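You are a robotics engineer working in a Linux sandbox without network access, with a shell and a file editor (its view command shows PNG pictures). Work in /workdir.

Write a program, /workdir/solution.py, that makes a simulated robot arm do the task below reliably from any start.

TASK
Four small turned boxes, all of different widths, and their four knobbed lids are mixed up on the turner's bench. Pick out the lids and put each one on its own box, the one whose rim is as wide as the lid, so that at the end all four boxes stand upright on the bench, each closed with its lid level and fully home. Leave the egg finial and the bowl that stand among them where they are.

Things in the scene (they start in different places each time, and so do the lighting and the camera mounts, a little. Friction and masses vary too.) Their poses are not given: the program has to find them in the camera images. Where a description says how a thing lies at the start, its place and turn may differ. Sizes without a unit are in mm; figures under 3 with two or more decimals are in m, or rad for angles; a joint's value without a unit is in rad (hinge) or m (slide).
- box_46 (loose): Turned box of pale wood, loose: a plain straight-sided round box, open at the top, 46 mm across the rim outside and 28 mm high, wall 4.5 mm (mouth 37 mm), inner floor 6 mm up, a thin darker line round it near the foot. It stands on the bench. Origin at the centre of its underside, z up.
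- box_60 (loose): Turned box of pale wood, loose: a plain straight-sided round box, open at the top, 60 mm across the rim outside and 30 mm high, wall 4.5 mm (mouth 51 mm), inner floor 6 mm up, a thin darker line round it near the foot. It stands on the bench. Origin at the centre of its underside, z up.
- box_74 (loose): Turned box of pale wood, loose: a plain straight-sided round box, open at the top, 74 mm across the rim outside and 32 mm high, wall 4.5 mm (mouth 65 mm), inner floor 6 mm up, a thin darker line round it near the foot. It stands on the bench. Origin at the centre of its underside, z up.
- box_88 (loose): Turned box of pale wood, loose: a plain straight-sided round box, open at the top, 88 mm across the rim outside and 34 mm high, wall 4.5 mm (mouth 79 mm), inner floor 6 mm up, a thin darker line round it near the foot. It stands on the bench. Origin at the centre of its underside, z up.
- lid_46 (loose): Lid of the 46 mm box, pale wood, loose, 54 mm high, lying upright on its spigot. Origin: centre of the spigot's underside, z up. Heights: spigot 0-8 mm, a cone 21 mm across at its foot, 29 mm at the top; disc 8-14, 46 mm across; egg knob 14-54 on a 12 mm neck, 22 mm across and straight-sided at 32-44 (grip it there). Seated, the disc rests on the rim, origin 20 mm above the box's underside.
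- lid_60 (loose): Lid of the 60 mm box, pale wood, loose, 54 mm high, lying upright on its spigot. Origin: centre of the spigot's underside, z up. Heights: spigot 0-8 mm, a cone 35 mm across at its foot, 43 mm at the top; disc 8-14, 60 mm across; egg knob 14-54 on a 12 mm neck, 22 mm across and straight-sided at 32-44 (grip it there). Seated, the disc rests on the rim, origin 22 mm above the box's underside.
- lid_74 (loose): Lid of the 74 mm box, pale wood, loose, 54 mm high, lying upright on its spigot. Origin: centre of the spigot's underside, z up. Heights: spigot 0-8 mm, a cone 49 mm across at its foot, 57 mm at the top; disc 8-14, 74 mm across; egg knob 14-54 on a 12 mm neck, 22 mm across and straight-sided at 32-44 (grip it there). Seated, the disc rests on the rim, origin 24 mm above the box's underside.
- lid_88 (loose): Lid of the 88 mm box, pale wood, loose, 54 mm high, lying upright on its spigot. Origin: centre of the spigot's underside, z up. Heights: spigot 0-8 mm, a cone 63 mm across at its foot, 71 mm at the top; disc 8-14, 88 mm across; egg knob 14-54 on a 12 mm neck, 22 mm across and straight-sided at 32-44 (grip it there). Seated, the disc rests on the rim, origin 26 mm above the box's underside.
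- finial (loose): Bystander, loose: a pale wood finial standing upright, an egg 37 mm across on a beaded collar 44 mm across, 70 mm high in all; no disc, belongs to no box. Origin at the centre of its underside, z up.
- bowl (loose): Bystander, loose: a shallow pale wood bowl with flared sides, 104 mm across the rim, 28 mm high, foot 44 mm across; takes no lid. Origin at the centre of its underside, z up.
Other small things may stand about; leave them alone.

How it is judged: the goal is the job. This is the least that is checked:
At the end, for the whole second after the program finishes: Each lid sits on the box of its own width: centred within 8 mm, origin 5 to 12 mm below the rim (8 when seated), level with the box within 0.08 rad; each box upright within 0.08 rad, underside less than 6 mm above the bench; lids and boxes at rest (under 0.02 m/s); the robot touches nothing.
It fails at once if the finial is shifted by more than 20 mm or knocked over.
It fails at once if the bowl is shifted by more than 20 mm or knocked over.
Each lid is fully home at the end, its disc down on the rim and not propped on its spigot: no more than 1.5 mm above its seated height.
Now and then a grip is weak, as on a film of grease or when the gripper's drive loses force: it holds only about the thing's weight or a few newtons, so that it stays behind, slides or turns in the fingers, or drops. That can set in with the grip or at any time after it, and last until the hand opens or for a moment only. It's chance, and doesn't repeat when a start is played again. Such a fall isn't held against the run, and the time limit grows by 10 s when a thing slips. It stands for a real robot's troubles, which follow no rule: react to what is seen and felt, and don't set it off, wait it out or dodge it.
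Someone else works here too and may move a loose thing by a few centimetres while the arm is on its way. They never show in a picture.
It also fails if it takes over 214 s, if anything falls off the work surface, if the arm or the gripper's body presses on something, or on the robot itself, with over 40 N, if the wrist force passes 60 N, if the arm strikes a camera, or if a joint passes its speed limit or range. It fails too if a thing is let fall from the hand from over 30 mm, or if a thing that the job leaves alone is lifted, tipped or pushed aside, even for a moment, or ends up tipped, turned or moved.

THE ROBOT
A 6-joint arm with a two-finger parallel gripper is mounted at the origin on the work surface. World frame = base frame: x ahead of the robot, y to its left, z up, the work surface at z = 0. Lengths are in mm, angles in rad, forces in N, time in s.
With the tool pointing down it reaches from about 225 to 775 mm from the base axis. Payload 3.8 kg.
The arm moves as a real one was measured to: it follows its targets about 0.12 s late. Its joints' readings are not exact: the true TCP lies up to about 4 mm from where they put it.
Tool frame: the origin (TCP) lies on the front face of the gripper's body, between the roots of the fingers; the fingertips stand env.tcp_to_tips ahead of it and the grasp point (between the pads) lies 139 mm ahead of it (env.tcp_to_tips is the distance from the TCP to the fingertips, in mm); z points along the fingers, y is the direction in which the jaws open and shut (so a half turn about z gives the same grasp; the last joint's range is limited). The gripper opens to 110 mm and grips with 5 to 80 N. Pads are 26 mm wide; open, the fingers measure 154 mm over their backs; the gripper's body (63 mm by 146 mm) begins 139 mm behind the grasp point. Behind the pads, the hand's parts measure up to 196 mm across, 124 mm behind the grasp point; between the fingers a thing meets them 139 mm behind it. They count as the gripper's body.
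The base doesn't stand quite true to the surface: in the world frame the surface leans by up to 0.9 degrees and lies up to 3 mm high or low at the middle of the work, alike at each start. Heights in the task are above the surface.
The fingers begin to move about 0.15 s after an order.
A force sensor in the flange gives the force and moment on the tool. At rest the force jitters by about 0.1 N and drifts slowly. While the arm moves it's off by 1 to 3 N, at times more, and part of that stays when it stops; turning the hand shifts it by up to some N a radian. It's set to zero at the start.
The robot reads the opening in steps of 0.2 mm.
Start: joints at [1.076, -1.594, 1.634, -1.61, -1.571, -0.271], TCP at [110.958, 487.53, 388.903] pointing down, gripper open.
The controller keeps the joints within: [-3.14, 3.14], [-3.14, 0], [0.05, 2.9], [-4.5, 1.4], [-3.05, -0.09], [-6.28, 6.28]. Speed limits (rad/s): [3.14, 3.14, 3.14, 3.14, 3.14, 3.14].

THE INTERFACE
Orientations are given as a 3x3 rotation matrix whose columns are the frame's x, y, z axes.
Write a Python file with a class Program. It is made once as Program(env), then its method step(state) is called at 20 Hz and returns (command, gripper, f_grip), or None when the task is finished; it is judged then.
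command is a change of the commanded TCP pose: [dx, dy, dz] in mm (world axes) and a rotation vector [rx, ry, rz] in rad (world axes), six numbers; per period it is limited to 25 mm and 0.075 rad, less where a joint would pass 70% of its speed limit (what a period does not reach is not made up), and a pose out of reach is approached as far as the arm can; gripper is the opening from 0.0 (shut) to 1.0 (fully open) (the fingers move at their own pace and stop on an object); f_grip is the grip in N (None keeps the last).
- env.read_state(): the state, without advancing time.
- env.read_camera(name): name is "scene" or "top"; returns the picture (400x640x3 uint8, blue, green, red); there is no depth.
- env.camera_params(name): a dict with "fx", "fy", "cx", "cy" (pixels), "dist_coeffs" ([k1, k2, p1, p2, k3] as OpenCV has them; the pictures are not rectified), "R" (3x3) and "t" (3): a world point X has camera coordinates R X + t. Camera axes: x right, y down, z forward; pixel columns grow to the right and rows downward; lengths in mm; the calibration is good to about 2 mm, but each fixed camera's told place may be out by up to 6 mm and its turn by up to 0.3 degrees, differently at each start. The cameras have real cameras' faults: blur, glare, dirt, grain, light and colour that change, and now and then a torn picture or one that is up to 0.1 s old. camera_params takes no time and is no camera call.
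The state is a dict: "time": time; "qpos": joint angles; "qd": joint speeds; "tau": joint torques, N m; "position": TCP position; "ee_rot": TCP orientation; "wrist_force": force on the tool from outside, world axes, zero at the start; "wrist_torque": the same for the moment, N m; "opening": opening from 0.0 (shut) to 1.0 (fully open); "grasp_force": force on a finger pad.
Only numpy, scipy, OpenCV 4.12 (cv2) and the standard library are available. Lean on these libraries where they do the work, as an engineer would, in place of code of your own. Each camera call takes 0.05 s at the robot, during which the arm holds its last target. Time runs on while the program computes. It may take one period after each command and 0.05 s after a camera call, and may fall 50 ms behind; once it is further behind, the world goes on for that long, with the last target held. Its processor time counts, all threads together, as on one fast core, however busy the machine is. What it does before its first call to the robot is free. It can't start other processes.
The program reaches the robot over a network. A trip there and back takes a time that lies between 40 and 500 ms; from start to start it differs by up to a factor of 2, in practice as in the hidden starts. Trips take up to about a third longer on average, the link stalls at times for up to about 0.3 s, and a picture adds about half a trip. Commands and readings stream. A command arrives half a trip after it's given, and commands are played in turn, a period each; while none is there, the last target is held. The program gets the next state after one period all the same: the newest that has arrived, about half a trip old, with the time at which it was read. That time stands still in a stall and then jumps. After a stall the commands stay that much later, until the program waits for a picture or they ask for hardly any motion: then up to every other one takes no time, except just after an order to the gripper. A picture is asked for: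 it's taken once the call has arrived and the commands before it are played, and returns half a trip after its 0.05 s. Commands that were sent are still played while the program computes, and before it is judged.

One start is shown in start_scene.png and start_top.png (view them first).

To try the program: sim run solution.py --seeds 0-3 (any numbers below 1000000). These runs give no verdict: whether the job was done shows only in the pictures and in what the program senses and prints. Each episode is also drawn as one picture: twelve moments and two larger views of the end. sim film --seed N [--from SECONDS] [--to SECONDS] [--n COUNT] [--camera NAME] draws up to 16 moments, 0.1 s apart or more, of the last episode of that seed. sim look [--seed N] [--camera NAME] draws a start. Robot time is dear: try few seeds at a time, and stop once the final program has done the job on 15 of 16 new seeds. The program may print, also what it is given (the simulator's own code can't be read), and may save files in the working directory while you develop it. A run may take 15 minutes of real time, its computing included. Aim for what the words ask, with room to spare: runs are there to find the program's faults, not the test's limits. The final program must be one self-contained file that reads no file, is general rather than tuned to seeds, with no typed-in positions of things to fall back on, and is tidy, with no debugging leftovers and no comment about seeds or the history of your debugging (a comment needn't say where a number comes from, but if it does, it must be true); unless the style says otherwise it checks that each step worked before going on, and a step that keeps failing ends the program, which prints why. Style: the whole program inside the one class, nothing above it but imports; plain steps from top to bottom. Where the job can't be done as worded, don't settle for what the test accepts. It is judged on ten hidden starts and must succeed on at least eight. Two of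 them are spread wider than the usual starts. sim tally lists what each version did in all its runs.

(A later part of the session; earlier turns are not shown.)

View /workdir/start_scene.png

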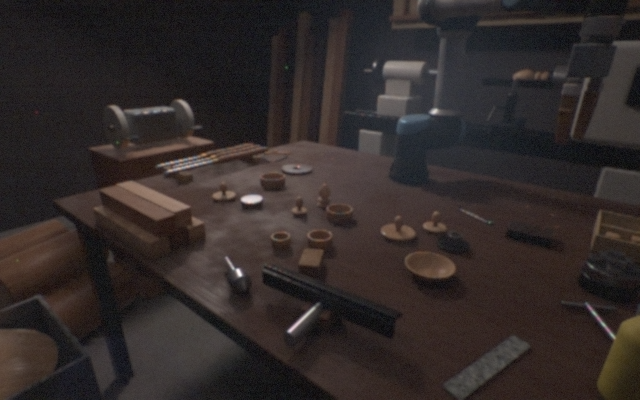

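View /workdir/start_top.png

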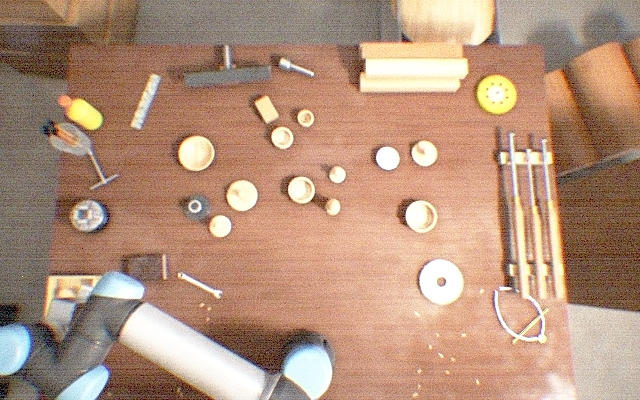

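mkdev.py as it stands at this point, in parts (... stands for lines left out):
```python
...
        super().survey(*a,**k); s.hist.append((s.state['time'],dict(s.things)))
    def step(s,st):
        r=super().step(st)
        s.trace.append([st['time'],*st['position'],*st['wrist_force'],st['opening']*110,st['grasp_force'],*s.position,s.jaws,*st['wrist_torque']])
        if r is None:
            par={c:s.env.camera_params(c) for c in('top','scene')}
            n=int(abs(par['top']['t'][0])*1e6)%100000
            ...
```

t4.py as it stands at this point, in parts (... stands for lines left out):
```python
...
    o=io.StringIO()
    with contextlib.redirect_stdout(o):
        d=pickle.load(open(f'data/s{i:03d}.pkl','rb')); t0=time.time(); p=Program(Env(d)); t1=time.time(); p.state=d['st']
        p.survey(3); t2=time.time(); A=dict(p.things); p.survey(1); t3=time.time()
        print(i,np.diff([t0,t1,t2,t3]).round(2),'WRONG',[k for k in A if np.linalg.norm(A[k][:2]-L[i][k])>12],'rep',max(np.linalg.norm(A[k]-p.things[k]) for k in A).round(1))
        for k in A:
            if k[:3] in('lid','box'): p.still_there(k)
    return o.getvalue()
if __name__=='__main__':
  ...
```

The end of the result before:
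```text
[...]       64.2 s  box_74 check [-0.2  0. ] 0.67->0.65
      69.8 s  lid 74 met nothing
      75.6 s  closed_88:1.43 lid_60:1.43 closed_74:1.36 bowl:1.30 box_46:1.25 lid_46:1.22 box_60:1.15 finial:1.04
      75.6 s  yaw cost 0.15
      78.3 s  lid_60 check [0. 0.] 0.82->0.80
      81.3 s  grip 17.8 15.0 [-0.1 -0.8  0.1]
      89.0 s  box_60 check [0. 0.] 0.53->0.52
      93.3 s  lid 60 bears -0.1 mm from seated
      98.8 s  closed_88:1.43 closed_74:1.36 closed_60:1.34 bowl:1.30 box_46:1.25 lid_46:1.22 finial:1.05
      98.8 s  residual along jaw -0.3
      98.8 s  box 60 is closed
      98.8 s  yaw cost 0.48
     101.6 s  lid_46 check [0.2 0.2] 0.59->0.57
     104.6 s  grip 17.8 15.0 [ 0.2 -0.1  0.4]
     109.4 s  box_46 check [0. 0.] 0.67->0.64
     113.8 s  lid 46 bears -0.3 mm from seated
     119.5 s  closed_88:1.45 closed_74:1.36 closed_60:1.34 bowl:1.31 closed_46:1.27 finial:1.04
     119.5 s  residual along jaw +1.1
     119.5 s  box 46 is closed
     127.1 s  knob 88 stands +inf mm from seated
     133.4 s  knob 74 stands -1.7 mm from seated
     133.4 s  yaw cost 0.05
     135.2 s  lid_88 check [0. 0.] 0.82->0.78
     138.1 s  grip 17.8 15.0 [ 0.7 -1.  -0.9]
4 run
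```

```bash
cd /workdir; sed -i 's/        if r is None:/        if r is None or len(s.trace)%400==0:/' mkdev.py; cat > tr.py <<'E'
import pickle,sys,numpy as np
np.set_printoptions(linewidth=200,suppress=True,precision=2)
d=pickle.load(open(f'runs/s{sys.argv[1]}.pkl','rb')); T=d['trace']
a,b=map(float,sys.argv[2:4]); k=int(sys.argv[4]) if len(sys.argv)>4 else 2
print('t x y tips | F | open gf | cmdtips jaws')
for r in T[(T[:,0]>=a)&(T[:,0]<=b)][::k]:
    h=lambda p:p[2]-157.8-(2.9-.0067*p[0]-.0044*p[1])
    print(f'{r[0]:6.2f} {r[1]:6.1f} {r[2]:6.1f} {h(r[1:4]):6.2f} | {r[4]:5.1f} {r[5]:5.1f} {r[6]:5.1f} | {r[7]:5.1f} {r[8]:4.1f} | {h(r[9:12]):6.2f} {r[12]:5.1f}')
E
python3 tr.py 1 36 44 3; python3 tr.py 1 61 68.5 3; python3 tr.py 1 24 27 2;  python3 tr.py 1 78 83 3
```

```text
t x y tips | F | open gf | cmdtips jaws
 36.01  521.8 -316.2  75.32 |   1.2   3.8  -0.8 |  54.0  0.0 |  72.00  54.0
 36.17  521.9 -316.2  72.17 |   1.7   4.1  -0.1 |  54.0  0.0 |  71.84  54.0
 37.02  521.9 -316.3  72.00 |   1.9   3.9   0.3 |  54.0  0.0 |  67.52  54.0
 37.17  521.9 -316.3  72.01 |   1.8   4.1   0.5 |  54.0  0.0 |  59.03  54.0
 37.32  521.9 -316.3  72.00 |   1.5   4.2   0.4 |  54.0  0.0 |  50.38  54.0
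 37.47  521.9 -316.3  71.28 |   2.1   3.9   1.0 |  54.0  0.0 |  41.74  54.0
 37.62  521.9 -316.3  66.43 |   2.9   4.4   1.0 |  54.0  0.0 |  33.09  54.0
 37.77  521.9 -316.3  58.70 |   2.2   3.5   0.2 |  54.0  0.0 |  25.25  54.0
 37.92  521.9 -316.3  50.08 |   2.3   4.2   0.6 |  54.0  0.0 |  23.00  54.0
 38.05  521.9 -316.3  42.40 |   2.2   4.5   0.4 |  54.0  0.0 |  23.00  46.5
 38.23  521.9 -316.3  32.33 |   3.4   4.1  -0.3 |  54.0  0.0 |  23.00  39.0
 38.38  521.9 -316.2  25.30 |   2.7   3.3   0.8 |  54.0  0.0 |  23.00  31.5
 38.52  521.9 -316.2  23.16 |   2.2   3.8   0.6 |  54.0  0.0 |  23.00  24.0
 38.67  521.9 -316.3  23.01 |   2.4   4.0   0.4 |  49.5  0.0 |  23.00  16.5
 38.83  521.9 -316.3  23.01 |   2.6   4.2   0.5 |  41.7  0.0 |  23.00   0.0
 38.97  521.9 -316.3  23.00 |   2.3   3.7   0.7 |  34.8  0.0 |  23.00   0.0
 39.12  521.9 -316.3  23.00 |   2.6   3.9   0.7 |  26.8  0.0 |  23.00   0.0
 39.23  521.9 -316.3  23.00 |   1.9   3.8   0.3 |  21.3  0.4 |  23.00   0.0
 39.42  521.9 -316.3  23.00 |   2.2   3.9   0.3 |  18.7  8.4 |  23.00   0.0
 39.58  521.9 -316.3  23.00 |   2.1   4.2   0.5 |  19.4  4.8 |  23.00   0.0
 39.72  521.9 -316.3  23.00 |   2.3   3.9   0.6 |  19.4  4.7 |  23.00   0.0
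 39.85  521.9 -316.3  23.00 |   2.4   4.1   0.3 |  19.4  4.7 |  23.00   0.0
 40.02  521.9 -316.3  23.00 |   2.1   3.8   0.7 |  19.4  4.7 |  23.00   0.0
 40.17  521.9 -316.3  23.00 |   2.2   4.0   0.5 |  19.4  4.7 |  23.00   0.0
 40.32  521.9 -316.3  23.00 |   2.0   3.9   0.7 |  19.4  4.7 |  23.00   0.0
 40.47  521.9 -316.3  23.00 |   2.1   4.1   0.4 |  19.4  4.7 |  23.00   0.0
 40.60  521.9 -316.3  23.00 |   2.2   4.1   0.6 |  19.4  4.7 |  23.00   0.0
 40.75  521.9 -316.3  23.00 |   2.0   4.0   0.5 |  19.4  4.7 |  23.05   0.0
 40.92  521.9 -316.3  23.00 |   2.1   4.1   0.9 |  19.4  4.7 |  24.38   0.0
 41.03  521.9 -316.3  23.00 |   2.4   3.6   0.6 |  19.4  4.7 |  27.00   0.0
 41.22  521.9 -316.3  23.00 |   2.4   4.0   0.2 |  19.4  4.7 |  29.62   0.0
 41.37  521.9 -316.3  23.09 |   2.3   3.6   0.5 |  19.4  4.7 |  30.95   0.0
 41.52  521.8 -316.2  24.30 |   2.4   3.9   0.5 |  19.4  4.7 |  31.00   0.0
 41.67  521.9 -316.3  26.91 |   1.7   4.0  -0.3 |  19.4  4.7 |  31.00   0.0
 41.82  521.9 -316.3  29.33 |   1.6   3.4   0.4 |  19.4  4.7 |  31.00   0.0
 41.95  521.9 -316.3  30.68 |   2.0   4.0  -0.2 |  19.4  4.7 |  31.22   0.0
 42.12  521.9 -316.3  30.97 |   2.2   4.0  -0.0 |  19.4  4.7 |  37.22   0.0
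 42.27  521.9 -316.3  30.97 |   2.1   4.2  -0.0 |  19.4  4.7 |  49.00   0.0
 42.42  521.9 -316.3  30.97 |   2.1   4.1  -0.3 |  19.4  4.7 |  61.00   0.0
 42.57  521.8 -316.2  31.41 |   2.1   4.6  -0.4 |  19.4  4.7 |  73.00   0.0
 42.73  521.8 -316.2  37.53 |   2.2   3.7   0.1 |  18.7  4.7 |  85.00   0.0
 42.88  522.0 -316.4  49.01 |   2.1   3.5   5.8 |   8.8  4.4 |  93.00  12.8
 43.01  521.9 -316.3  59.45 |   2.1   3.4  -0.3 |   0.5  0.0 |  93.00  24.8
 43.17  521.9 -316.3  72.75 |   2.2   5.3   0.3 |   0.5  0.0 |  93.00  36.8
 43.32  521.9 -316.3  84.08 |   1.8   4.1  -0.4 |   0.5  0.0 |  93.00  38.0
 43.47  522.0 -316.3  92.19 |   2.4   4.2   0.2 |   0.5  0.0 |  93.00  38.0
 43.62  521.9 -316.3  92.98 |   2.8   4.0  -0.1 |  18.2  0.0 |  93.00  38.0
 43.77  521.9 -316.3  93.01 |   2.8   4.0  -0.6 |  31.5  0.0 |  93.30  38.0
 43.92  521.9 -316.3  93.01 |   3.0   3.7  -0.1 |  37.7  0.0 | 101.55  38.0
t x y tips | F | open gf | cmdtips jaws
 61.05  579.9   40.2 114.89 |   1.9   6.5  -0.0 |  17.8 15.0 | 115.00   0.0
 61.17  571.4   31.9 114.90 |   2.2   7.0  -0.5 |  17.8 15.0 | 115.00   0.0
 61.35  553.4   14.6 114.99 |   2.1   5.3  -1.2 |  17.8 15.0 | 115.00   0.0
 61.50  537.2   -1.0 115.01 |   2.0   4.5  -0.6 |  17.8 15.0 | 115.00   0.0
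 61.61  525.5  -12.2 115.02 |   2.1   5.7  -0.3 |  17.8 15.0 | 115.00   0.0
 61.80  509.4  -27.6 115.02 |   2.7   4.7   0.0 |  17.8 15.0 | 115.00   0.0
 61.94  506.5  -30.3 115.02 |   1.9   6.0   0.4 |  17.8 15.0 | 114.81   0.0
 62.79  506.2  -30.5 114.95 |   2.3   5.8   0.2 |  17.8 15.0 | 109.56   0.0
 62.94  506.2  -30.5 114.96 |   2.2   5.6   0.1 |  17.8 15.0 |  99.25   0.0
 63.08  506.2  -30.5 114.95 |   2.2   5.6  -0.2 |  17.8 15.0 |  88.75   0.0
 63.23  506.2  -30.5 114.04 |   2.9   6.0   0.1 |  17.8 15.0 |  78.25   0.0
 63.39  506.2  -30.5 107.66 |   1.3   5.2   0.1 |  17.8 15.0 |  67.75   0.0
 63.52  506.2  -30.5  98.80 |   1.4   5.1  -0.3 |  17.8 15.0 |  59.99   0.0
 63.68  506.2  -30.5  89.22 |   1.4   5.5   0.5 |  17.8 15.0 |  59.00   0.0
 63.81  506.2  -30.5  80.73 |   2.3   6.8   0.2 |  17.8 15.0 |  59.00   0.0
 63.98  506.2  -30.5  69.14 |   1.2   5.4  -0.2 |  17.8 15.0 |  59.00   0.0
 64.12  506.2  -30.5  61.51 |   2.1   6.5  -0.2 |  17.8 15.0 |  59.00   0.0
 64.28  506.1  -30.5  59.08 |   1.6   5.1   0.4 |  17.8 15.0 |  59.00   0.0
 64.42  506.2  -30.5  58.96 |   1.8   5.1   0.5 |  17.8 15.0 |  58.65   0.0
 64.59  506.2  -30.5  58.95 |   1.7   5.0   0.5 |  17.8 15.0 |  57.60   0.0
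 64.73  506.2  -30.5  58.95 |   1.7   5.1   0.6 |  17.8 15.0 |  56.55   0.0
 64.87  506.2  -30.5  58.95 |   1.7   5.0   0.6 |  17.8 15.0 |  55.50   0.0
 65.03  506.2  -30.5  58.61 |   1.9   5.1   0.9 |  17.8 15.0 |  54.45   0.0
 65.16  506.2  -30.5  57.80 |   1.8   5.8   0.1 |  17.8 15.0 |  53.40   0.0
 65.33  506.2  -30.5  56.64 |   2.4   6.0   0.1 |  17.8 15.0 |  52.35   0.0
 65.49  506.2  -30.5  55.48 |   1.7   6.2   0.1 |  17.8 15.0 |  51.30   0.0
 65.63  506.2  -30.5  54.48 |   2.0   5.8  -0.0 |  17.8 15.0 |  50.25   0.0
 65.78  506.2  -30.5  53.48 |   1.6   5.7   0.0 |  17.8 15.0 |  49.20   0.0
 65.92  506.2  -30.5  52.50 |   1.4   5.1  -0.2 |  17.8 15.0 |  48.15   0.0
 66.09  506.2  -30.5  51.33 |   1.9   4.9  -0.2 |  17.8 15.0 |  47.10   0.0
 66.24  506.2  -30.5  50.28 |   1.7   5.4   0.1 |  17.8 15.0 |  46.05   0.0
 66.38  506.2  -30.5  49.29 |   2.0   5.5   0.4 |  17.8 15.0 |  45.00   0.0
 66.52  506.2  -30.5  48.36 |   2.0   5.4   0.2 |  17.8 15.0 |  45.00   0.0
 66.67  506.2  -30.5  47.24 |   2.1   5.8  -0.1 |  17.8 15.0 |  45.00   0.0
 66.84  506.3  -30.6  46.60 |  -1.3   6.8  11.3 |  17.8 15.0 |  45.00  29.8
 66.98  506.5  -30.6  46.23 |  -3.1   6.9  19.1 |  17.8 15.0 |  45.00  38.0
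 67.13  506.5  -30.6  46.19 |  -3.3   6.7  19.8 |  17.8 15.0 |  45.00  38.0
 67.28  506.5  -30.6  46.19 |  -3.3   7.2  19.9 |  17.8 15.0 |  45.00  38.0
 67.43  506.2  -30.5  45.14 |   1.7   5.3  -0.1 |  26.3  0.0 |  45.00  38.0
 67.55  506.2  -30.5  45.02 |   1.7   5.2   0.1 |  35.1  0.0 |  46.65  38.0
 67.74  506.2  -30.5  45.01 |   1.5   5.2  -0.1 |  37.9  0.0 |  59.58  38.0
 67.88  506.2  -30.5  45.01 |   1.8   5.2   0.0 |  37.9  0.0 |  77.08  38.0
 68.04  506.2  -30.5  45.04 |   1.9   5.1  -0.4 |  37.9  0.0 |  94.58  38.0
 68.17  506.1  -30.5  47.13 |   2.8   5.5  -0.3 |  37.9  0.0 | 110.44  38.0
 68.34  506.2  -30.5  61.50 |   2.5   5.8  -0.3 |  37.9  0.0 | 115.00  38.0
 68.49  506.3  -30.6  78.66 |   2.0   5.7  -0.6 |  37.9  0.0 | 115.00  38.0
t x y tips | F | open gf | cmdtips jaws
 24.01  601.0  181.3  23.00 |   1.4   7.4   0.3 |  50.2  0.0 |  23.00  16.5
 24.10  601.0  181.3  23.01 |   1.1   6.9   0.2 |  45.5  0.0 |  23.00   0.0
 24.20  601.0  181.3  23.01 |   1.4   7.3   0.2 |  40.5  0.0 |  23.00   0.0
 24.30  601.0  181.2  22.99 |   1.5   7.0   0.5 |  35.5  0.1 |  23.00   0.0
 24.40  601.0  181.2  23.00 |   1.5   7.2  -0.0 |  30.6  0.1 |  23.00   0.0
 24.50  601.0  181.2  23.00 |   1.2   7.4  -0.1 |  25.6  0.1 |  23.00   0.0
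 24.61  601.0  181.2  22.99 |   1.6   7.2   0.2 |  20.4  2.1 |  23.00   0.0
 24.70  601.0  181.2  23.00 |   1.3   7.3   0.1 |  19.0 15.0 |  23.00   0.0
 24.81  601.0  181.2  23.01 |   1.7   7.3   0.1 |  18.2 11.2 |  23.00   0.0
 24.87  601.0  181.2  23.01 |   1.4   7.3   0.0 |  18.5 10.0 |  23.00   0.0
 25.00  601.0  181.2  23.01 |   1.5   7.1   0.0 |  18.5  9.9 |  23.00   0.0
 25.10  601.0  181.3  23.00 |   1.4   7.2  -0.2 |  18.5  9.8 |  23.00   0.0
 25.20  601.0  181.3  23.00 |   1.4   7.2  -0.1 |  18.5  9.8 |  23.00   0.0
 25.31  601.0  181.2  23.01 |   1.7   7.1  -0.0 |  18.5  9.8 |  23.00   0.0
 25.40  601.0  181.2  22.99 |   1.5   7.3   0.1 |  18.5  9.8 |  23.00   0.0
 25.48  601.0  181.2  22.99 |   1.4   7.1  -0.1 |  18.5  9.8 |  23.00   0.0
 25.60  601.0  181.2  23.01 |   1.4   7.5   0.2 |  18.5  9.8 |  23.00   0.0
 25.70  601.0  181.2  23.00 |   1.5   7.2   0.0 |  18.5  9.8 |  23.00   0.0
 25.81  601.0  181.2  23.00 |   1.3   7.4   0.1 |  18.5  9.8 |  23.00   0.0
 25.91  601.0  181.3  23.01 |   1.4   7.3  -0.1 |  18.5  9.8 |  23.00   0.0
 26.00  601.0  181.2  22.99 |   1.4   7.3   0.0 |  18.5  9.8 |  23.00   0.0
 26.10  601.0  181.2  23.01 |   1.3   7.2  -0.0 |  18.5  9.8 |  23.00  22.5
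 26.20  601.0  181.2  22.99 |   1.4   7.4   0.0 |  18.5  9.8 |  23.00  30.5
 26.27  601.0  181.2  23.00 |   1.6   7.4   0.2 |  18.5  9.8 |  23.00  38.5
 26.37  601.0  181.2  23.00 |   1.5   7.4   0.1 |  18.5  9.8 |  23.00  46.5
 26.51  601.0  181.2  23.00 |   1.2   7.4   0.1 |  18.5  9.8 |  23.00  54.0
 26.60  601.0  181.2  23.01 |   1.4   7.3   0.1 |  18.5  9.8 |  23.00  54.0
 26.71  601.0  181.3  23.01 |   1.1   7.1   0.0 |  19.7  3.4 |  23.00  54.0
 26.80  601.0  181.3  23.00 |   1.2   7.1   0.2 |  25.4  0.0 |  23.00  54.0
 26.90  601.0  181.3  23.01 |   1.6   7.5   0.2 |  33.2  0.0 |  23.31  54.0
 26.97  601.0  181.3  23.01 |   1.2   7.3  -0.0 |  38.9  0.0 |  27.50  54.0
t x y tips | F | open gf | cmdtips jaws
 78.07  316.3  356.0  33.28 |   1.0   2.4   0.8 |  54.0  0.0 |  23.00  39.0
 78.21  316.3  356.0  26.27 |   1.8   2.6  -0.0 |  54.0  0.0 |  23.00  31.5
 78.37  316.2  355.9  23.26 |   1.4   2.5   0.6 |  54.0  0.0 |  23.00  24.0
 78.51  316.2  356.0  23.01 |   1.6   2.3   0.6 |  50.2  0.0 |  23.00  16.5
 78.66  316.2  356.0  23.01 |   1.5   2.1   0.7 |  42.9  0.0 |  23.00   0.0
 78.80  316.2  356.0  23.01 |   1.5   2.2   0.6 |  35.5  0.0 |  23.00   0.0
 78.95  316.2  356.0  23.01 |   1.4   2.2   1.0 |  28.2  0.0 |  23.00   0.0
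 79.12  316.2  356.0  23.01 |   1.4   2.2   0.7 |  19.7  4.1 |  23.00   0.0
 79.22  316.2  356.0  23.00 |   1.2   2.2   0.8 |  17.8 15.0 |  23.00   0.0
 79.41  316.2  356.0  22.99 |   1.4   2.3   0.6 |  20.8  1.0 |  23.00   0.0
 79.55  316.2  356.0  23.01 |   1.5   2.3   0.8 |  20.8  0.9 |  23.00   0.0
 79.72  316.2  356.0  23.01 |   1.8   2.0   0.5 |  20.8  0.9 |  23.00   0.0
 79.87  316.2  356.0  23.00 |   1.5   2.1   0.9 |  20.8  0.9 |  23.00   0.0
 80.00  316.2  356.0  23.00 |   1.5   2.1   0.8 |  20.8  0.9 |  23.00   0.0
 80.16  316.2  356.0  23.01 |   1.8   2.5   0.8 |  20.8  0.9 |  23.00   0.0
 80.32  316.2  356.0  22.99 |   1.9   2.3   1.0 |  20.8  0.9 |  23.00   0.0
 80.44  316.2  356.0  23.00 |   1.4   2.3   0.7 |  20.8  0.9 |  23.00   0.0
 80.61  316.2  356.0  23.01 |   1.5   2.3   0.9 |  20.8  0.9 |  23.05   0.0
 80.77  316.2  356.0  23.00 |   1.3   2.2   0.9 |  20.8  0.9 |  24.38   0.0
 80.91  316.2  356.0  23.00 |   1.7   1.9   0.7 |  20.8  0.9 |  27.00   0.0
 81.07  316.2  356.0  23.00 |   1.8   2.5   0.7 |  20.8  0.9 |  29.62   0.0
 81.21  316.2  356.0  23.09 |   1.6   2.1   0.7 |  20.8  0.9 |  30.95   0.0
 81.36  316.2  355.9  24.24 |   1.8   1.9   0.3 |  20.8  0.9 |  31.00   0.0
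 81.50  316.2  356.0  26.51 |   1.5   2.7  -0.2 |  20.8  0.9 |  31.00   0.0
 81.62  316.2  356.0  28.70 |   1.7   2.7   0.1 |  20.8  0.9 |  31.00   0.0
 81.81  316.2  356.0  30.74 |   2.0   3.1   0.3 |  20.8  0.9 |  31.21   0.0
 81.95  316.3  356.0  30.99 |   1.8   2.9   0.2 |  20.8  0.9 |  36.93   0.0
 82.11  316.2  356.0  31.00 |   1.7   2.7   0.1 |  20.8  0.9 |  48.18   0.0
 82.26  316.2  356.0  31.01 |   1.9   2.7   0.3 |  20.8  0.9 |  59.64   0.0
 82.40  316.2  355.9  31.56 |   2.2   2.3  -0.6 |  20.8  0.9 |  71.09   0.0
 82.55  316.2  355.9  37.32 |   1.6   1.9  -0.3 |  20.6  0.9 |  82.55   0.0
 82.70  316.3  356.0  48.00 |   2.5   3.1   0.6 |  15.4  0.7 |  94.00   0.0
 82.83  316.3  356.0  58.14 |   1.4   2.4   0.6 |   1.2  0.0 |  94.00  16.7
```

```bash
cd /workdir; python3 - <<'E'
s=open('solution.py').read()
tail=s[s.index("    def scene_peak(self"):]
head='''import cv2
import numpy as np
from scipy import ndimage
from scipy.spatial.transform import Rotation


class Program:
    """Closes four turned boxes with their lids.

    Things are found by matching the edges of their known profiles in both cameras. Their
    places are kept in the top camera's frame, and the step from there to the arm's frame is
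    learnt from lids that the jaws have centred. Steps that move the arm are generators that
    yield one command a period. Lengths are in mm and heights are above the bench.
    """

    BOX_HEIGHT = {46: 28, 60: 30, 74: 32, 88: 34}   # by width
    SPIGOT = 8
    DISC_TOP = 14
    KNOB_MIDDLE = 38
    LID_HEIGHT = 54
    BENCH = (2.9, -0.0067, -0.0044)   # z = a + b x + c y, measured by touch; alike at each start
    UP = np.array([0.0, 0.0, 1.0])

    PERIOD = 0.05
    FULL_OPENING = 110
    PICK_OPENING = 54
    LOOSE_OPENING = 36
    GRIP_OPENING = 14     # ordered for a grip; the flexing fingers read 18 to 21 on a knob
    GRIP_FORCE = 10.0
    TOUCH_FORCE = 3.0
    TIPS_ON_LID = 23      # fingertips above the underside of a gripped lid
    LOW_CARRY = 82        # fingertip height at which a held lid clears the loose lids
    TRAVEL = 115          # fingertip height at which it clears the finial and closed boxes too
    HOME_TOLERANCE = 1.0
    MAX_TRIES = 6

    GRID = 3.0            # step of the search grid
    TILE = 30             # grid steps that share one rendered template
    BORDER = 100          # pixels of padding round an edge picture
    SCENE_WEIGHT = 0.7
    MIN_SCORE = 0.55
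    SHADE_MIX = {"top": (-0.2, 0.9, 0.3), "scene": (-0.7, 0.6, 0.4)}   # of blue, green, red
    YELLOW_MIX = (-1.0, 0.6, 0.4)
    YELLOW_SHARE = {"top": 0.0, "scene": 0.5}
    WALL_SHADE = {"top": 0.3, "scene": 0.15}

    class Failure(Exception):
        """The job cannot go on."""

    def __init__(self, env):
        self.env = env
        self.cameras = {name: self.load_camera(name) for name in ("top", "scene")}
        self.profiles = self.make_profiles()
        xs = 150 + self.GRID * np.arange(7 * self.TILE)
        ys = self.GRID * (np.arange(14 * self.TILE) - 7 * self.TILE)
        self.grid = np.stack(np.meshgrid(xs, ys, [0.0], indexing="ij"), -1)[:, :, 0]
        self.tiles = [np.s_[i:i + self.TILE, j:j + self.TILE]
                      for i in range(0, len(xs), self.TILE) for j in range(0, len(ys), self.TILE)
                      if 240 < np.linalg.norm(self.grid[i, j, :2] + 45) < 830]
        self.templates = {(camera, shape): [self.template(camera, shape, self.grid[t].mean((0, 1)))
                                            for t in self.tiles]
                          for camera in self.cameras for shape in self.profiles}
        self.things = {}          # shape -> place of its origin
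        self.askew = {}           # lid that does not stand on the bench -> its axis
        self.home = set()         # widths whose lid has been felt to be fully home
        self.centrings = []       # equations for the step from the top camera to the arm
        self.jaws = self.FULL_OPENING
        self.script = self.run()

    def step(self, state):
        self.state = state
        try:
            command = next(self.script, None)
        except self.Failure as failure:
            print("Stopped:", failure)
            return None
        if command is None:
            return None
        return command, self.jaws / self.FULL_OPENING, self.GRIP_FORCE

    def say(self, text):
        print(f"{self.state['time']:6.1f} s  {text}")

    # ------------------------------------------------------------------ the job

    def run(self):
        self.tips = self.measured_tips()
        self.yaw = self.first_yaw = np.arctan2(*self.state["ee_rot"][1::-1, 1])
        self.lean = 0.0
        self.first_survey()
        yield from self.calibrate()

        tries = dict.fromkeys(self.BOX_HEIGHT, 0)
        while len(self.home) < len(self.BOX_HEIGHT):
            width = max(set(self.BOX_HEIGHT) - self.home, key=lambda w: (tries[w], w))
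            tries[width] += 1
            if tries[width] > self.MAX_TRIES:
                raise self.Failure(f"lid {width} is not home after {self.MAX_TRIES} tries")
            if f"lid_{width}" in self.askew:
                yield from self.stand_lid_up(width)
            elif f"closed_{width}" in self.things:
                yield from self.check_closed_box(width)
            else:
                yield from self.close_box(width)
        self.say("all four boxes are closed")

    def calibrate(self):
        """Centre a wide lid with two crossed grips, then see where the camera puts it."""
        middle = np.mean(list(self.things.values()), axis=0)
        lid = min(("lid_74", "lid_88"), key=lambda s: np.linalg.norm(self.things[s] - middle))
        for _ in range(3):
            place = self.things[lid]
            first = self.choose_yaw([lid], crossed=True)
            yaws = (first, first + np.copysign(np.pi / 2, self.first_yaw - first))
            centred = yield from self.hover(lid, first, self.PICK_OPENING + 10)
            for yaw in yaws:
                if centred:
                    yield from self.move(self.over(place[:2], self.TIPS_ON_LID), 70, yaw)
                    centred = yield from self.grip()
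                    yield from self.release(self.PICK_OPENING)
            yield from self.park()
            self.survey()
            if centred and np.linalg.norm(self.things[lid] - place) < 20:
                for yaw in yaws:
                    self.learn_offset(self.things[lid], place[:2], yaw)
                return
        raise self.Failure(f"could not centre {lid} between the jaws")

    def close_box(self, width):
        """Pick a lid up, carry it to its box, seat it and look at the result."""
        lid, box = f"lid_{width}", f"box_{width}"
        if not (yield from self.hover(lid, self.choose_yaw([lid, box]), self.PICK_OPENING)):
            yield from self.park()
            self.survey()
            return
        yield from self.move(self.over(self.tips[:2], self.TIPS_ON_LID), 70)
        seated = ((yield from self.firm_grip()) and (yield from self.carry(width))
                  and (yield from self.seat(width)))
        left_at = self.tips[:2] if self.holding() else self.measured_tips()[:2]
        yield from self.release(self.LOOSE_OPENING)
        yield from self.park()
        self.survey(left=(width, left_at, seated))
        if seated and f"closed_{width}" in self.things:
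            self.learn_offset(self.things[f"closed_{width}"], left_at, self.yaw)
            self.home.add(width)
            self.say(f"box {width} is closed")

    def hover(self, shape, yaw, opening):
        """Stop just over a knob; true if the thing is still where it was surveyed."""
        xy = self.to_arm(self.things[shape])
        self.jaws = opening
        yield from self.travel(xy, yaw)
        yield from self.move(self.over(xy, self.profiles[shape][-1, 1] + 18), 200)
        yield from self.settle()
        return self.still_there(shape)

    def carry(self, width):
        """Bring the held lid over its box, following the box if it has been moved."""
        box = f"box_{width}"
        for _ in range(3):
            corners, height = self.plan_route(width, self.to_arm(self.things[box]))
            for xy, speed in [(self.tips[:2], 80)] + [(corner, 160) for corner in corners]:
                if not (yield from self.move(self.over(xy, height), speed, loaded=True)):
                    return False
            yield from self.settle()
            there = self.still_there(box)
            yield self.command()
            if there or not self.holding():
                return self.holding()
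            yield from self.park(160)
            self.survey(held=width)
        raise self.Failure(f"{box} keeps moving")

    def seat(self, width):
        """Lower the held lid until it bears; true if it bears at the seated height."""
        xy = self.tips[:2]
        seated = self.BOX_HEIGHT[width] - self.SPIGOT + self.TIPS_ON_LID
        if not (yield from self.move(self.over(xy, seated + 11), 50, loaded=True)):
            return False
        previous = np.inf
        for _ in range(4):
            height = yield from self.feel_down(seated - 2, 7)
            self.say(f"lid {width} bears {height - seated:+.1f} mm from seated")
            if abs(height - seated) < self.HOME_TOLERANCE:
                return self.holding()
            if not seated < height < previous - 0.5:
                break
            previous = height
            yield from self.stir(self.over(xy, self.height(self.tips) + 2.5))
        return False

    def stir(self, centre):
        """Circle the spigot in the mouth, which nudges the box in under the lid."""
        yield from self.move(centre, 20)
        for phase in np.linspace(0, 1, 36):
            radius, angle = 4.0 * min(1, 6 * phase, 6 * (1 - phase)), 3.5 * np.pi * phase
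            yield self.command(centre + radius * np.array([np.cos(angle), np.sin(angle), 0]))

    def check_closed_box(self, width):
        """Press on the disc of a lid that looks seated, to feel whether it is fully home."""
        closed, lid = f"closed_{width}", f"lid_{width}"
        seat = self.BOX_HEIGHT[width] - self.SPIGOT
        disc = seat + self.DISC_TOP
        if not (yield from self.hover(closed, self.choose_yaw([closed]), self.LOOSE_OPENING)):
            yield from self.park()
            self.survey()
            return
        yield from self.move(self.over(self.tips[:2], disc + 11), 60)
        height = yield from self.feel_down(disc - 2, 4)
        yield from self.move(self.over(self.tips[:2], self.TRAVEL), 120)
        self.say(f"disc {width} is {height - disc:+.1f} mm from seated")
        if abs(height - disc) < self.HOME_TOLERANCE:
            self.home.add(width)
            self.say(f"box {width} is closed")
        else:
            place = self.things[f"box_{width}"] = self.things.pop(closed)
            self.things[lid], self.askew[lid] = place + seat * self.UP, self.UP

    def stand_lid_up(self, width):
        """Take a lid that lies askew by its knob and set it down on bare bench."""
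        lid = f"lid_{width}"
        axis = self.askew[lid]
        knob = self.things[lid] + self.KNOB_MIDDLE * axis
        knob = self.over(self.to_arm(knob), knob[2])
        tilt = np.arccos(axis[2])
        yaw = self.choose_yaw([lid])
        if tilt > 0.15:
            yaw = self.first_yaw + (np.arctan2(axis[1], axis[0]) - self.first_yaw) % np.pi - np.pi / 2
        tilt = np.arctan2(axis @ (np.sin(yaw), -np.cos(yaw), 0), axis[2])   # about the jaw axis
        lean = np.clip(tilt, -0.55, 0.55)
        back = -self.orientation(yaw, lean).apply(self.UP)
        depth = min(15, (self.height(knob) - 3 - 13 * abs(np.sin(lean))) / back[2])
        self.say(f"{lid} lies askew: {self.things[lid].round()} {axis.round(2)} tilt {tilt:.2f} depth {depth:.1f}")

        self.jaws = self.PICK_OPENING
        yield from self.travel((knob + 60 * back)[:2], yaw)
        yield from self.move(self.tips, 100, lean=lean)
        yield from self.move(knob + 40 * back, 120)
        yield from self.move(knob - depth * back, 40)
        if (yield from self.firm_grip()):
            spot = self.choose_bare_spot(width)
            last_lean = np.clip(lean - tilt, -0.9, 0.9)
            rest = abs(tilt - lean + last_lean)
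            radii, heights = self.profiles[lid].T
            hang = np.max((self.KNOB_MIDDLE - heights) * np.cos(rest) + radii * np.sin(rest))
            down = hang - depth * np.cos(last_lean)
            if ((yield from self.move(self.over(self.tips[:2], self.TRAVEL), 80, loaded=True))
                    and (yield from self.move(self.over(spot, self.TRAVEL), 160, lean=last_lean, loaded=True))
                    and (yield from self.move(self.over(spot, down + 12), 70, loaded=True))):
                yield from self.feel_down(down - 5, 7)
        left_at = self.measured_tips()[:2]
        yield from self.release(self.PICK_OPENING)
        yield from self.move(self.tips - 40 * self.orientation(self.yaw, self.lean).apply(self.UP), 80)
        yield from self.park()
        self.survey(left=(width, left_at, False))

    def park(self, speed=380):
        """Rise and withdraw to where the hand hides nothing from the cameras."""
        yield from self.move(self.over(self.tips[:2], max(self.TRAVEL, self.height(self.tips))), 150)
        if self.lean:
            yield from self.move(self.tips, 100, lean=0.0)
        yield from self.travel(self.choose_parking(), self.yaw, speed)
        yield from self.settle()

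    # ------------------------------------------------------------------ planning

    def offset_terms(self, place):
        """Shift, scale, turn and shear of the arm's frame, each scaled by its likely size."""
        x, y = (place[:2] - (500, 0)) / 400
        return np.array([[6, 0, 1.5 * x, -1.5 * y, 0.8 * x, 0.8 * y],
                         [0, 6, 1.5 * y, 1.5 * x, -0.8 * y, 0.8 * x]])

    def learn_offset(self, place, xy, yaw):
        """Note that a lid seen at `place` was centred, along the jaws, on the arm's `xy`."""
        jaw = np.array([np.cos(yaw), np.sin(yaw)])
        self.say(f"residual along jaw {jaw @ (xy - self.to_arm(place)):+.1f} OBS {place[0]:.1f} {place[1]:.1f} {yaw:.3f} {jaw @ (xy - place[:2]):.2f}")
        self.centrings.append((jaw @ self.offset_terms(place), jaw @ (xy - place[:2])))

    def to_arm(self, place):
        """Where the arm has to go in x and y to be over a place that the top camera saw."""
        if not self.centrings:
            return place[:2]
        terms, offsets = map(np.array, zip(*self.centrings))
        weights = np.linalg.solve(terms.T @ terms + 0.5 * np.eye(6), terms.T @ offsets)
        return place[:2] + self.offset_terms(place) @ weights

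    def distance_to(self, points, place):
        return np.linalg.norm(points[..., :2] - place[:2], axis=-1)

    def crowding(self, points, ignore, spread):
        """How much stands within about `spread` of each point, the ignored things apart."""
        clutter = self.clutter.copy()
        for shape in ignore:
            clutter[self.distance_to(self.grid, self.things[shape]) < self.radius(shape) + 9] = 0
        for shape in self.things.keys() - set(ignore):
            covered = self.distance_to(self.grid, self.things[shape]) < self.radius(shape) + 3
            clutter[covered] = 4 if shape in ("finial", "bowl") else 2
        clutter = ndimage.gaussian_filter(clutter, spread / self.GRID)
        cells = (points[..., :2] - self.grid[0, 0, :2]) / self.GRID
        return ndimage.map_coordinates(clutter, np.moveaxis(cells, -1, 0), order=1, mode="nearest")

    def choose_yaw(self, shapes, crossed=False):
        """The jaw direction that leaves the fingers most room at the given things."""
        yaws = self.first_yaw + np.radians(np.arange(-100, 101, 10))
        turns = np.arange(0, 2 * np.pi, np.pi / 2 if crossed else np.pi)
        finger = np.array([out + 1j * side for out in (34, 48) for side in (-13, 0, 13)])
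        spots = np.exp(1j * (yaws[:, None] + turns))[..., None] * finger
        spots = np.stack([spots.real, spots.imag], -1).reshape(len(yaws), -1, 2)
        points = np.concatenate([self.things[shape][:2] + spots for shape in shapes], axis=1)
        cost = self.crowding(points, shapes, 6).sum(1) + 0.1 * abs(yaws - self.yaw)
        return yaws[cost.argmin()]

    def plan_route(self, width, goal):
        """Corners and fingertip height of a way that keeps a carried lid low over bare bench."""
        start = self.tips[:2]
        corners = np.vstack([(start + goal) / 2, self.grid[::8, ::8, :2].reshape(-1, 2)])[:, None]
        share = np.linspace(0, 1, 30)[:, None]
        legs = np.stack([start + share * (corners - start), corners + share * (goal - corners)], 1)
        lengths = np.linalg.norm(legs[:, :, -1] - legs[:, :, 0], axis=-1)
        crowd = self.crowding(legs, (f"lid_{width}", f"box_{width}"), width / 4 + 8).mean(2)
        high = np.full(len(corners), False)
        for shape, place in self.things.items():
            if shape == "finial" or shape.startswith("closed"):
                gaps = self.distance_to(legs, self.over(self.to_arm(place), 0)) - width / 2 - 19
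                wanted = np.clip(min(gaps[0, 0, 0], gaps[0, 1, -1]) - 2, 12, 35)
                high |= gaps.min((1, 2)) < wanted
        cost = (lengths * (1 + 8 * crowd)).sum(1) + 300 * high
        cost[1:] += 40
        reach = np.linalg.norm(legs, axis=-1)
        cost[(reach.min((1, 2)) < 245) | (reach[:, 0, -1] > 740)] += 1e4
        best = cost.argmin()
        self.say(f"route {lengths[best].round()} crowd {crowd[best].round(2)} high {high[best]}")
        return [corners[best, 0], goal] if best else [goal], self.TRAVEL if high[best] else self.LOW_CARRY

    def choose_bare_spot(self, width):
        """A nearby place, well within reach, with room for a lid and the leaning fingers."""
        spots = self.grid[::4, ::4].reshape(-1, 3)
        spots = spots[(abs(np.linalg.norm(spots, axis=1) - 490) < 130) & (spots[:, 0] > 280)]
        cost = self.distance_to(spots, self.tips) + 4000 * self.crowding(spots, [], width / 4 + 28)
        return spots[cost.argmin(), :2]

    def choose_parking(self):
        """The nearest spot close to the base where the hand hides nothing from above."""
        angles = np.radians(np.arange(-100, 101, 10))
        spots = 265 * np.c_[np.cos(angles), np.sin(angles)]
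        eye = self.cameras["top"]["eye"]
        shadows = eye[:2] + 1.35 * (spots - eye[:2])
        gaps = [self.distance_to(shadows, place) - self.radius(shape) for shape, place in self.things.items()]
        gaps.append(self.distance_to(shadows, self.tips) - 60)
        cost = self.distance_to(spots, self.tips) + 10 * np.maximum(0, 150 - np.min(gaps, axis=0))
        return spots[cost.argmin()]

    # ------------------------------------------------------------------ arm and gripper

    def over(self, xy, height):
        return np.r_[xy, np.dot(self.BENCH, (1, *xy)) + height]

    def height(self, point):
        return point[2] - self.over(point[:2], 0)[2]

    def measured_tips(self):
        return self.state["position"] + self.env.tcp_to_tips * self.state["ee_rot"][:, 2]

    def orientation(self, yaw, lean):
        """Fingers down with the jaws along `yaw`, then leant about the jaw axis."""
        return Rotation.from_euler("xz", [np.pi, yaw + np.pi / 2]) * Rotation.from_euler("y", lean)

    def command(self, tips=None, yaw=None, lean=None):
        """The command that takes the fingertips' target to a new pose; what is not given stays."""
        old_tips, old = self.tips, self.orientation(self.yaw, self.lean)
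        self.tips = self.tips if tips is None else tips
        self.yaw = self.yaw if yaw is None else yaw
        self.lean = self.lean if lean is None else lean
        new = self.orientation(self.yaw, self.lean)
        swing = self.env.tcp_to_tips * (new.apply(self.UP) - old.apply(self.UP))
        return np.r_[self.tips - old_tips - swing, (new * old.inv()).as_rotvec()]

    def ease(self, seconds):
        """Shares of a move, one a period, with a gentle start and stop."""
        done = np.convolve(np.ones(int(seconds / self.PERIOD) + 1), np.hanning(8)[1:-1]).cumsum()
        return done / done[-1]

    def move(self, tips, speed, yaw=None, lean=None, loaded=False):
        """Take the fingertips straight to a point; if `loaded`, give up when the lid is lost."""
        start = np.r_[self.tips, self.yaw, self.lean]
        goal = np.r_[tips, self.yaw if yaw is None else yaw, self.lean if lean is None else lean]
        way = goal - start
        for share in self.ease(max(np.linalg.norm(way[:3]) / speed, abs(way[3]) / 1.3, abs(way[4]) / 0.7)):
            if loaded and not self.holding():
                self.say(f"the lid has slipped out at {self.measured_tips().round()}")
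                return False
            pose = goal - (1 - share) * way
            yield self.command(pose[:3], *pose[3:])
        return True

    def travel(self, xy, yaw, speed=380):
        """Swing round the base to a place, at travel height."""
        start, goal = (np.array([np.hypot(*p[:2]), np.arctan2(p[1], p[0]), p[2], turn])
                       for p, turn in ((self.tips, self.yaw), (self.over(xy, self.TRAVEL), yaw)))
        out, swing, rise, turn = goal - start
        length = np.linalg.norm([out, swing * max(start[0], goal[0]), rise])
        for share in self.ease(max(length / speed, abs(swing) / 1.2, abs(turn) / 1.2, abs(turn - swing) / 1.4)):
            reach, angle, z, turn = start + share * (goal - start)
            yield self.command(np.array([reach * np.cos(angle), reach * np.sin(angle), z]), turn)

    def settle(self):
        """Wait until the arm has reached its target."""
        for _ in range(40):
            yield self.command()
            error = np.linalg.norm(self.measured_tips() - self.tips)
            if error < 0.5:
                return
        if error > 8:
            raise self.Failure(f"the arm does not reach {self.tips.round()}")

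    def feel_down(self, lowest, speed):
        """Creep down; the fingertip height at which something bears, or -inf if nothing does."""
        yield from self.settle()
        rest = []
        for _ in range(3):
            yield self.command()
            rest.append(self.state["wrist_force"][2])
        patience = 24
        while self.state["wrist_force"][2] < np.mean(rest) + self.TOUCH_FORCE:
            drop = min(speed * self.PERIOD, self.height(self.tips) - lowest)
            patience -= drop < 0.01
            if not patience:
                return -np.inf
            yield self.command(self.tips - drop * self.UP)
        return self.height(self.measured_tips())

    def opening(self):
        return self.state["opening"] * self.FULL_OPENING

    def holding(self):
        return self.GRIP_OPENING + 1.5 < self.opening() < self.GRIP_OPENING + 13

    def grip(self):
        """Close gently until the fingers stand still; true if they are on a knob."""
        while self.jaws > self.GRIP_OPENING:
            self.jaws = max(self.GRIP_OPENING, self.jaws - 3)
            yield self.command()
        openings = []
        for _ in range(40):
            now = self.state["time"]
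            yield self.command()
            if self.state["time"] > now:
                openings.append(self.opening())
            if len(openings) > 5 and np.ptp(openings[-6:]) < 0.3 and openings[-1] < self.LOOSE_OPENING - 6:
                break
        self.say(f"grip {self.opening():.1f} {self.state['grasp_force']:.1f}")
        return self.holding()

    def firm_grip(self):
        """Grip a knob, and take hold afresh if the pads feel too little force."""
        for _ in range(4):
            if not (yield from self.grip()):
                self.say("missed the knob")
                return False
            if self.state["grasp_force"] > 0.85 * self.GRIP_FORCE:
                return True
            self.say("the grip is weak")
            yield from self.release(self.LOOSE_OPENING)
        return False

    def release(self, opening):
        for _ in range(50):
            self.jaws = min(opening, self.jaws + 5)
            yield self.command()
            if self.jaws == opening and self.opening() > self.LOOSE_OPENING - 4:
                return
        raise self.Failure("the gripper does not open")

    # ------------------------------------------------------------------ seeing

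    def look(self, top, scene):
        """Take so many pictures with each camera, average them and find their edges."""
        means = {camera: np.mean([self.env.read_camera(camera) for _ in range(count)], 0, dtype="f4")
                 for camera, count in (("top", top), ("scene", scene))}
        self.edges = {camera: self.edge_picture(camera, means[camera]) for camera in means}
        self.clutter = self.clutter_map(means["top"])
        self.state = self.env.read_state()

    def first_survey(self):
        """Search the whole bench, aligning the cameras on the plainest things first."""
        plain = [f"lid_{width}" for width in self.BOX_HEIGHT] + ["bowl"]
        others = [f"box_{width}" for width in self.BOX_HEIGHT] + ["finial"]
        for frames in (3, 5, 5):
            self.look(frames, frames)
            places, _ = self.identify(dict.fromkeys(plain), slack=4)
            self.align_scene_camera(places)
            self.things, scores = self.identify(places | dict.fromkeys(others), slack=1)
            if min(scores.values()) > self.MIN_SCORE:
                self.align_scene_camera(self.things)
                return
        raise self.Failure(f"cannot find {min(scores, key=scores.get)}")

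    def survey(self, held=None, left=None):
        """Find each thing again; `left` tells of a lid just let go: width, where, if seated."""
        for frames in (1, 3, 3):
            self.look(frames + 1, frames)
            if left and not self.find_lid(*left):
                missing = f"lid_{left[0]}"
                continue
            wanted = {shape: place for shape, place in self.things.items() if shape != f"lid_{held}"
                      and all(self.distance_to(place, self.things[lid]) > self.radius(shape) + self.radius(lid) - 10
                              for lid in self.askew)}
            places, scores = self.identify(wanted, slack=1)
            missing = min(scores, key=scores.get)
            if scores[missing] > self.MIN_SCORE:
                self.things.update(places)
                return
        raise self.Failure(f"cannot find {missing}")

    def identify(self, wanted, slack):
        """Give each shape its best place, the surest first, with no two overlapping."""
        maps = {shape: self.score_map(shape, near, slack) for shape, near in wanted.items()}
        places, scores = {}, {}
        while maps:
            shape = max(maps, key=lambda s: maps[s].max())
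            best = maps.pop(shape)
            places[shape] = self.pinpoint(shape, self.grid.reshape(-1, 3)[best.argmax()])
            scores[shape] = best.max()
            distance = self.distance_to(self.grid, places[shape])
            for other in maps:
                maps[other][distance < self.radius(shape) + self.radius(other) - 14] = 0
        self.say(" ".join(f"{s}:{scores[s]:.2f}@{places[s][:2].round()}" for s in places))
        return places, scores

    def find_lid(self, width, xy, seated):
        """Note whether a lid let go at `xy` is on its box, on the bench or askew; false if unseen."""
        lid, box, closed = (f"{kind}_{width}" for kind in ("lid", "box", "closed"))
        box_place = self.things[box if box in self.things else closed]
        for shape in (lid, box, closed):
            self.things.pop(shape, None)
        self.askew.pop(lid, None)
        closed_scores = self.score_map(closed, box_place, 1)
        closed_place = self.grid.reshape(-1, 3)[closed_scores.argmax()]
        if seated and closed_scores.max() > self.score_map(box, box_place, 1).max():
            self.things[closed] = closed_place
            return True

        standing = self.score_map(lid, None, 1)
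        for shape, place in {**self.things, box: box_place}.items():
            standing[self.distance_to(self.grid, place) < 35] = 0
        standing_place = self.grid.reshape(-1, 3)[standing.argmax()]
        score, place, axis = self.fit_lid_pose(lid, xy)
        if max(score, standing.max()) < 1.1 and self.distance_to(standing_place, xy) > 50:
            score, place, axis = max((score, place, axis), self.fit_lid_pose(lid, standing_place[:2]),
                                     key=lambda fit: fit[0])
        self.say(f"find {lid}: standing {standing.max():.2f} {standing_place.round()} closed {closed_scores.max():.2f} pose {score:.2f} {place.round()} {axis.round(2)}")
        level = axis[2] > np.cos(0.2)
        on_box = closed_place + (self.BOX_HEIGHT[width] - self.SPIGOT) * self.UP
        if standing.max() > score - 0.04 or level and place[2] < 5:
            self.things[box], self.things[lid] = box_place, standing_place
        elif level and np.linalg.norm(place - on_box) < 6 and self.distance_to(place, box_place) < 12:
            self.things[closed] = closed_place
        else:
            self.things[box], self.things[lid], self.askew[lid] = box_place, place, axis
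        return max(score, standing.max()) > self.MIN_SCORE + 0.1

    def fit_lid_pose(self, lid, xy):
        """Score, place and axis of a lid that lies in any way within 60 mm of `xy`."""
        radii, heights = self.profiles[lid].T

        def fit(turn, centre, offsets, slack):
            axis = Rotation.from_rotvec([*turn, 0]).apply(self.UP)
            lowest = np.max(radii * np.hypot(*axis[:2]) - heights * axis[2])
            if centre is None:
                centre = np.r_[xy, lowest] + self.DISC_TOP * axis
            origin = centre - self.DISC_TOP * axis
            points = origin + offsets
            top, scene = (self.match(camera, self.template(camera, lid, origin, axis), points, pixels)
                          for camera, pixels in (("top", 0), ("scene", slack)))
            scores = (top + self.SCENE_WEIGHT * scene) * (points[..., 2] > lowest - 3)
            for shape, place in self.things.items():
                if not shape.startswith(("box", "bowl")):
                    scores[self.distance_to(points, place) < 35] = 0
            best = scores.argmax()
            return scores.flat[best], turn, centre + offsets.reshape(-1, 3)[best], axis

        def lattice(across, upward):
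            return np.stack(np.meshgrid(across, across, upward), -1).reshape(len(across), -1, 3)

        on_its_side = np.pi / 2 + np.arctan((self.radius(lid) - 11) / 31)
        turns = [tilt * np.array([np.cos(a), np.sin(a)])
                 for tilt, count in ((0, 1), (0.3, 6), (0.6, 10), (1.0, 10), (on_its_side, 16))
                 for a in np.arange(count) * 2 * np.pi / count]
        wide, fine = lattice(np.arange(-60, 61, 3), np.arange(0, 40, 4)), lattice(*[np.arange(-5, 6)] * 2)
        coarse = sorted((fit(turn, None, wide, 1) for turn in turns), key=lambda f: -f[0])
        refined = []
        for _, turn, centre, _ in coarse[:3]:
            best = fit(turn, centre, fine, 0)
            for step in (0.15, 0.15, 0.08, 0.04):
                best = max([best] + [fit(best[1] + step * np.array(way), best[2], fine, 0)
                                     for way in ((1, 0), (-1, 0), (0, 1), (0, -1))], key=lambda f: f[0])
            refined.append(best)
        score, _, centre, axis = max(refined, key=lambda f: f[0])
        return score, centre - self.DISC_TOP * axis, axis

    def score_map(self, shape, near, slack):
        """How well a shape fits at each grid point: everywhere, or round its last place."""
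        scores = np.zeros(self.grid.shape[:2], "f4")
        allowed = np.full(scores.shape, True) if near is None else self.distance_to(self.grid, near) < 70
        for i, tile in enumerate(self.tiles):
            if allowed[tile].any():
                top, scene = (self.match(camera, self.templates[camera, shape][i], self.grid[tile], pixels)
                              for camera, pixels in (("top", 0), ("scene", slack)))
                scores[tile] = (top + self.SCENE_WEIGHT * scene) * allowed[tile]
        return scores

    def pinpoint(self, shape, place):
        """Refine a place to a fraction of a pixel, mainly by the top camera."""
        steps = np.arange(-6, 6.1, 0.25)
        points = place + np.stack(np.meshgrid(steps, steps, [0.0]), -1)[:, :, 0]
        top, scene = (self.match(camera, self.template(camera, shape, place), points)
                      for camera in ("top", "scene"))
        return points.reshape(-1, 3)[(top + 0.15 * scene).argmax()]

'''
tail=tail.replace("""        places = np.array([self.pinpoint(shape, place) for shape, place in things.items()])
""","""        places = np.array(list(things.values()))
""").replace("""        print("align", shift.round(1).tolist(), (terms @ shift - offsets).round(1).tolist())
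""","")
tail=tail.replace("def match(self, camera, edges, template, points, slack=0):","def match(self, camera, template, points, slack=0):").replace("""        fields, anchor = template
        margin""","""        edges, (fields, anchor) = self.edges[camera], template
        margin""")
tail=tail.replace("axis=(0.0, 0.0, 1.0)):","axis=UP):").replace("c, profile, axis = self.cameras[camera], self.profiles[shape], np.array(axis)","c, profile = self.cameras[camera], self.profiles[shape]")
old=tail[tail.index("            upward = (r0 - r1)"):tail.index("        layers = np.dstack")]
tail=tail.replace(old,'''            along, outward = np.array([r0 - r1, z1 - z0]) / np.hypot(r1 - r0, z1 - z0)
            light = 0.5 if shape.startswith("box") and r0 < self.radius(shape) else 1.0
            for distance in distances:
                z = eye_z + distance * ray_z
                hit = (distance < depth) & ((z - z0) * (z - z1) <= 0)
                radial = eye + distance[hit, None] * rays[hit] - z[hit, None] * axis
                upward = along * axis[2] + outward * radial[:, 2] / (np.linalg.norm(radial, axis=1) + 1e-9)
                depth[hit] = distance[hit]
                shade[hit] = light * np.interp(upward, (0, 1), (self.WALL_SHADE[camera], 1))
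''')
tail=tail.replace("""        origin = np.round(corner).astype(int) - 5
        scores = self.correlate(edges, template, origin, origin + 11)""","""        origin = np.round(corner).astype(int) - reach
        scores = self.correlate(edges, template, origin, origin + 2 * reach + 1)""").replace("def scene_peak(self, edges, shape, place):","def scene_peak(self, edges, shape, place, reach):").replace('self.scene_peak(self.edges["scene"], shape, place)','self.scene_peak(self.edges["scene"], shape, place, 7)').replace("self.things[shape])\n","self.things[shape], 3)\n")
open('solution.py','w').write(head+tail)
t=open('t4.py').read().replace("p.survey(3)","p.first_survey()").replace("p.survey(1)","p.survey()")
t=t.replace("        for k in A:\n","        T=dict(p.things)\n        for w in (46,88):\n            t0=time.time(); p.find_lid(w,T[f'lid_{w}'][:2]+[20,-15],False); print('FL',round(time.time()-t0,2),p.askew)\n        for k in A:\n")
open('t4.py','w').write(t)
m=open('mkdev.py').read().replace("*s.position,","*(s.tips+[0,0,157.8]),"); open('mkdev.py','w').write(m)
E
python3 -c "
import numpy as np
from solution import Program as P
y=0.7;print(-P.orientation(None,y,.5).apply(P.UP), P.orientation(None,y,0).as_matrix()[:,1], np.sin(y)*np.sin(.5),-np.cos(y)*np.sin(.5))"
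OMP_NUM_THREADS=1 python3 t4.py > log.txt; grep -E "WRONG|moved|find|FL" log.txt | cut -c1-150;  grep -o ":0\.[0-9]*" log.txt | sort | head -20 | tr '\n' ' '
```

```text
[ 0.30885441 -0.36668488  0.87758256] [7.64842187e-01 6.44217687e-01 1.22464680e-16] 0.308854411682284 -0.3666848775860826
multiprocessing.pool.RemoteTraceback: 
"""
Traceback (most recent call last):
  File "/workdir/t4.py", line 17, in go
    p.first_survey(); t2=time.time(); A=dict(p.things); p.survey(); t3=time.time()
    ~~~~~~~~~~~~~~^^
  File "/workdir/solution.py", line 496, in first_survey
    raise self.Failure(f"cannot find {min(scores, key=scores.get)}")
solution.Program.Failure: cannot find lid_74
"""

The above exception was the direct cause of the following exception:

Traceback (most recent call last):
  File "/workdir/t4.py", line 26, in <module>
    with Pool(4) as p: R=p.map(go,range(24))
                         ~~~~~^^^^^^^^^^^^^^
solution.Program.Failure: cannot find lid_74
```

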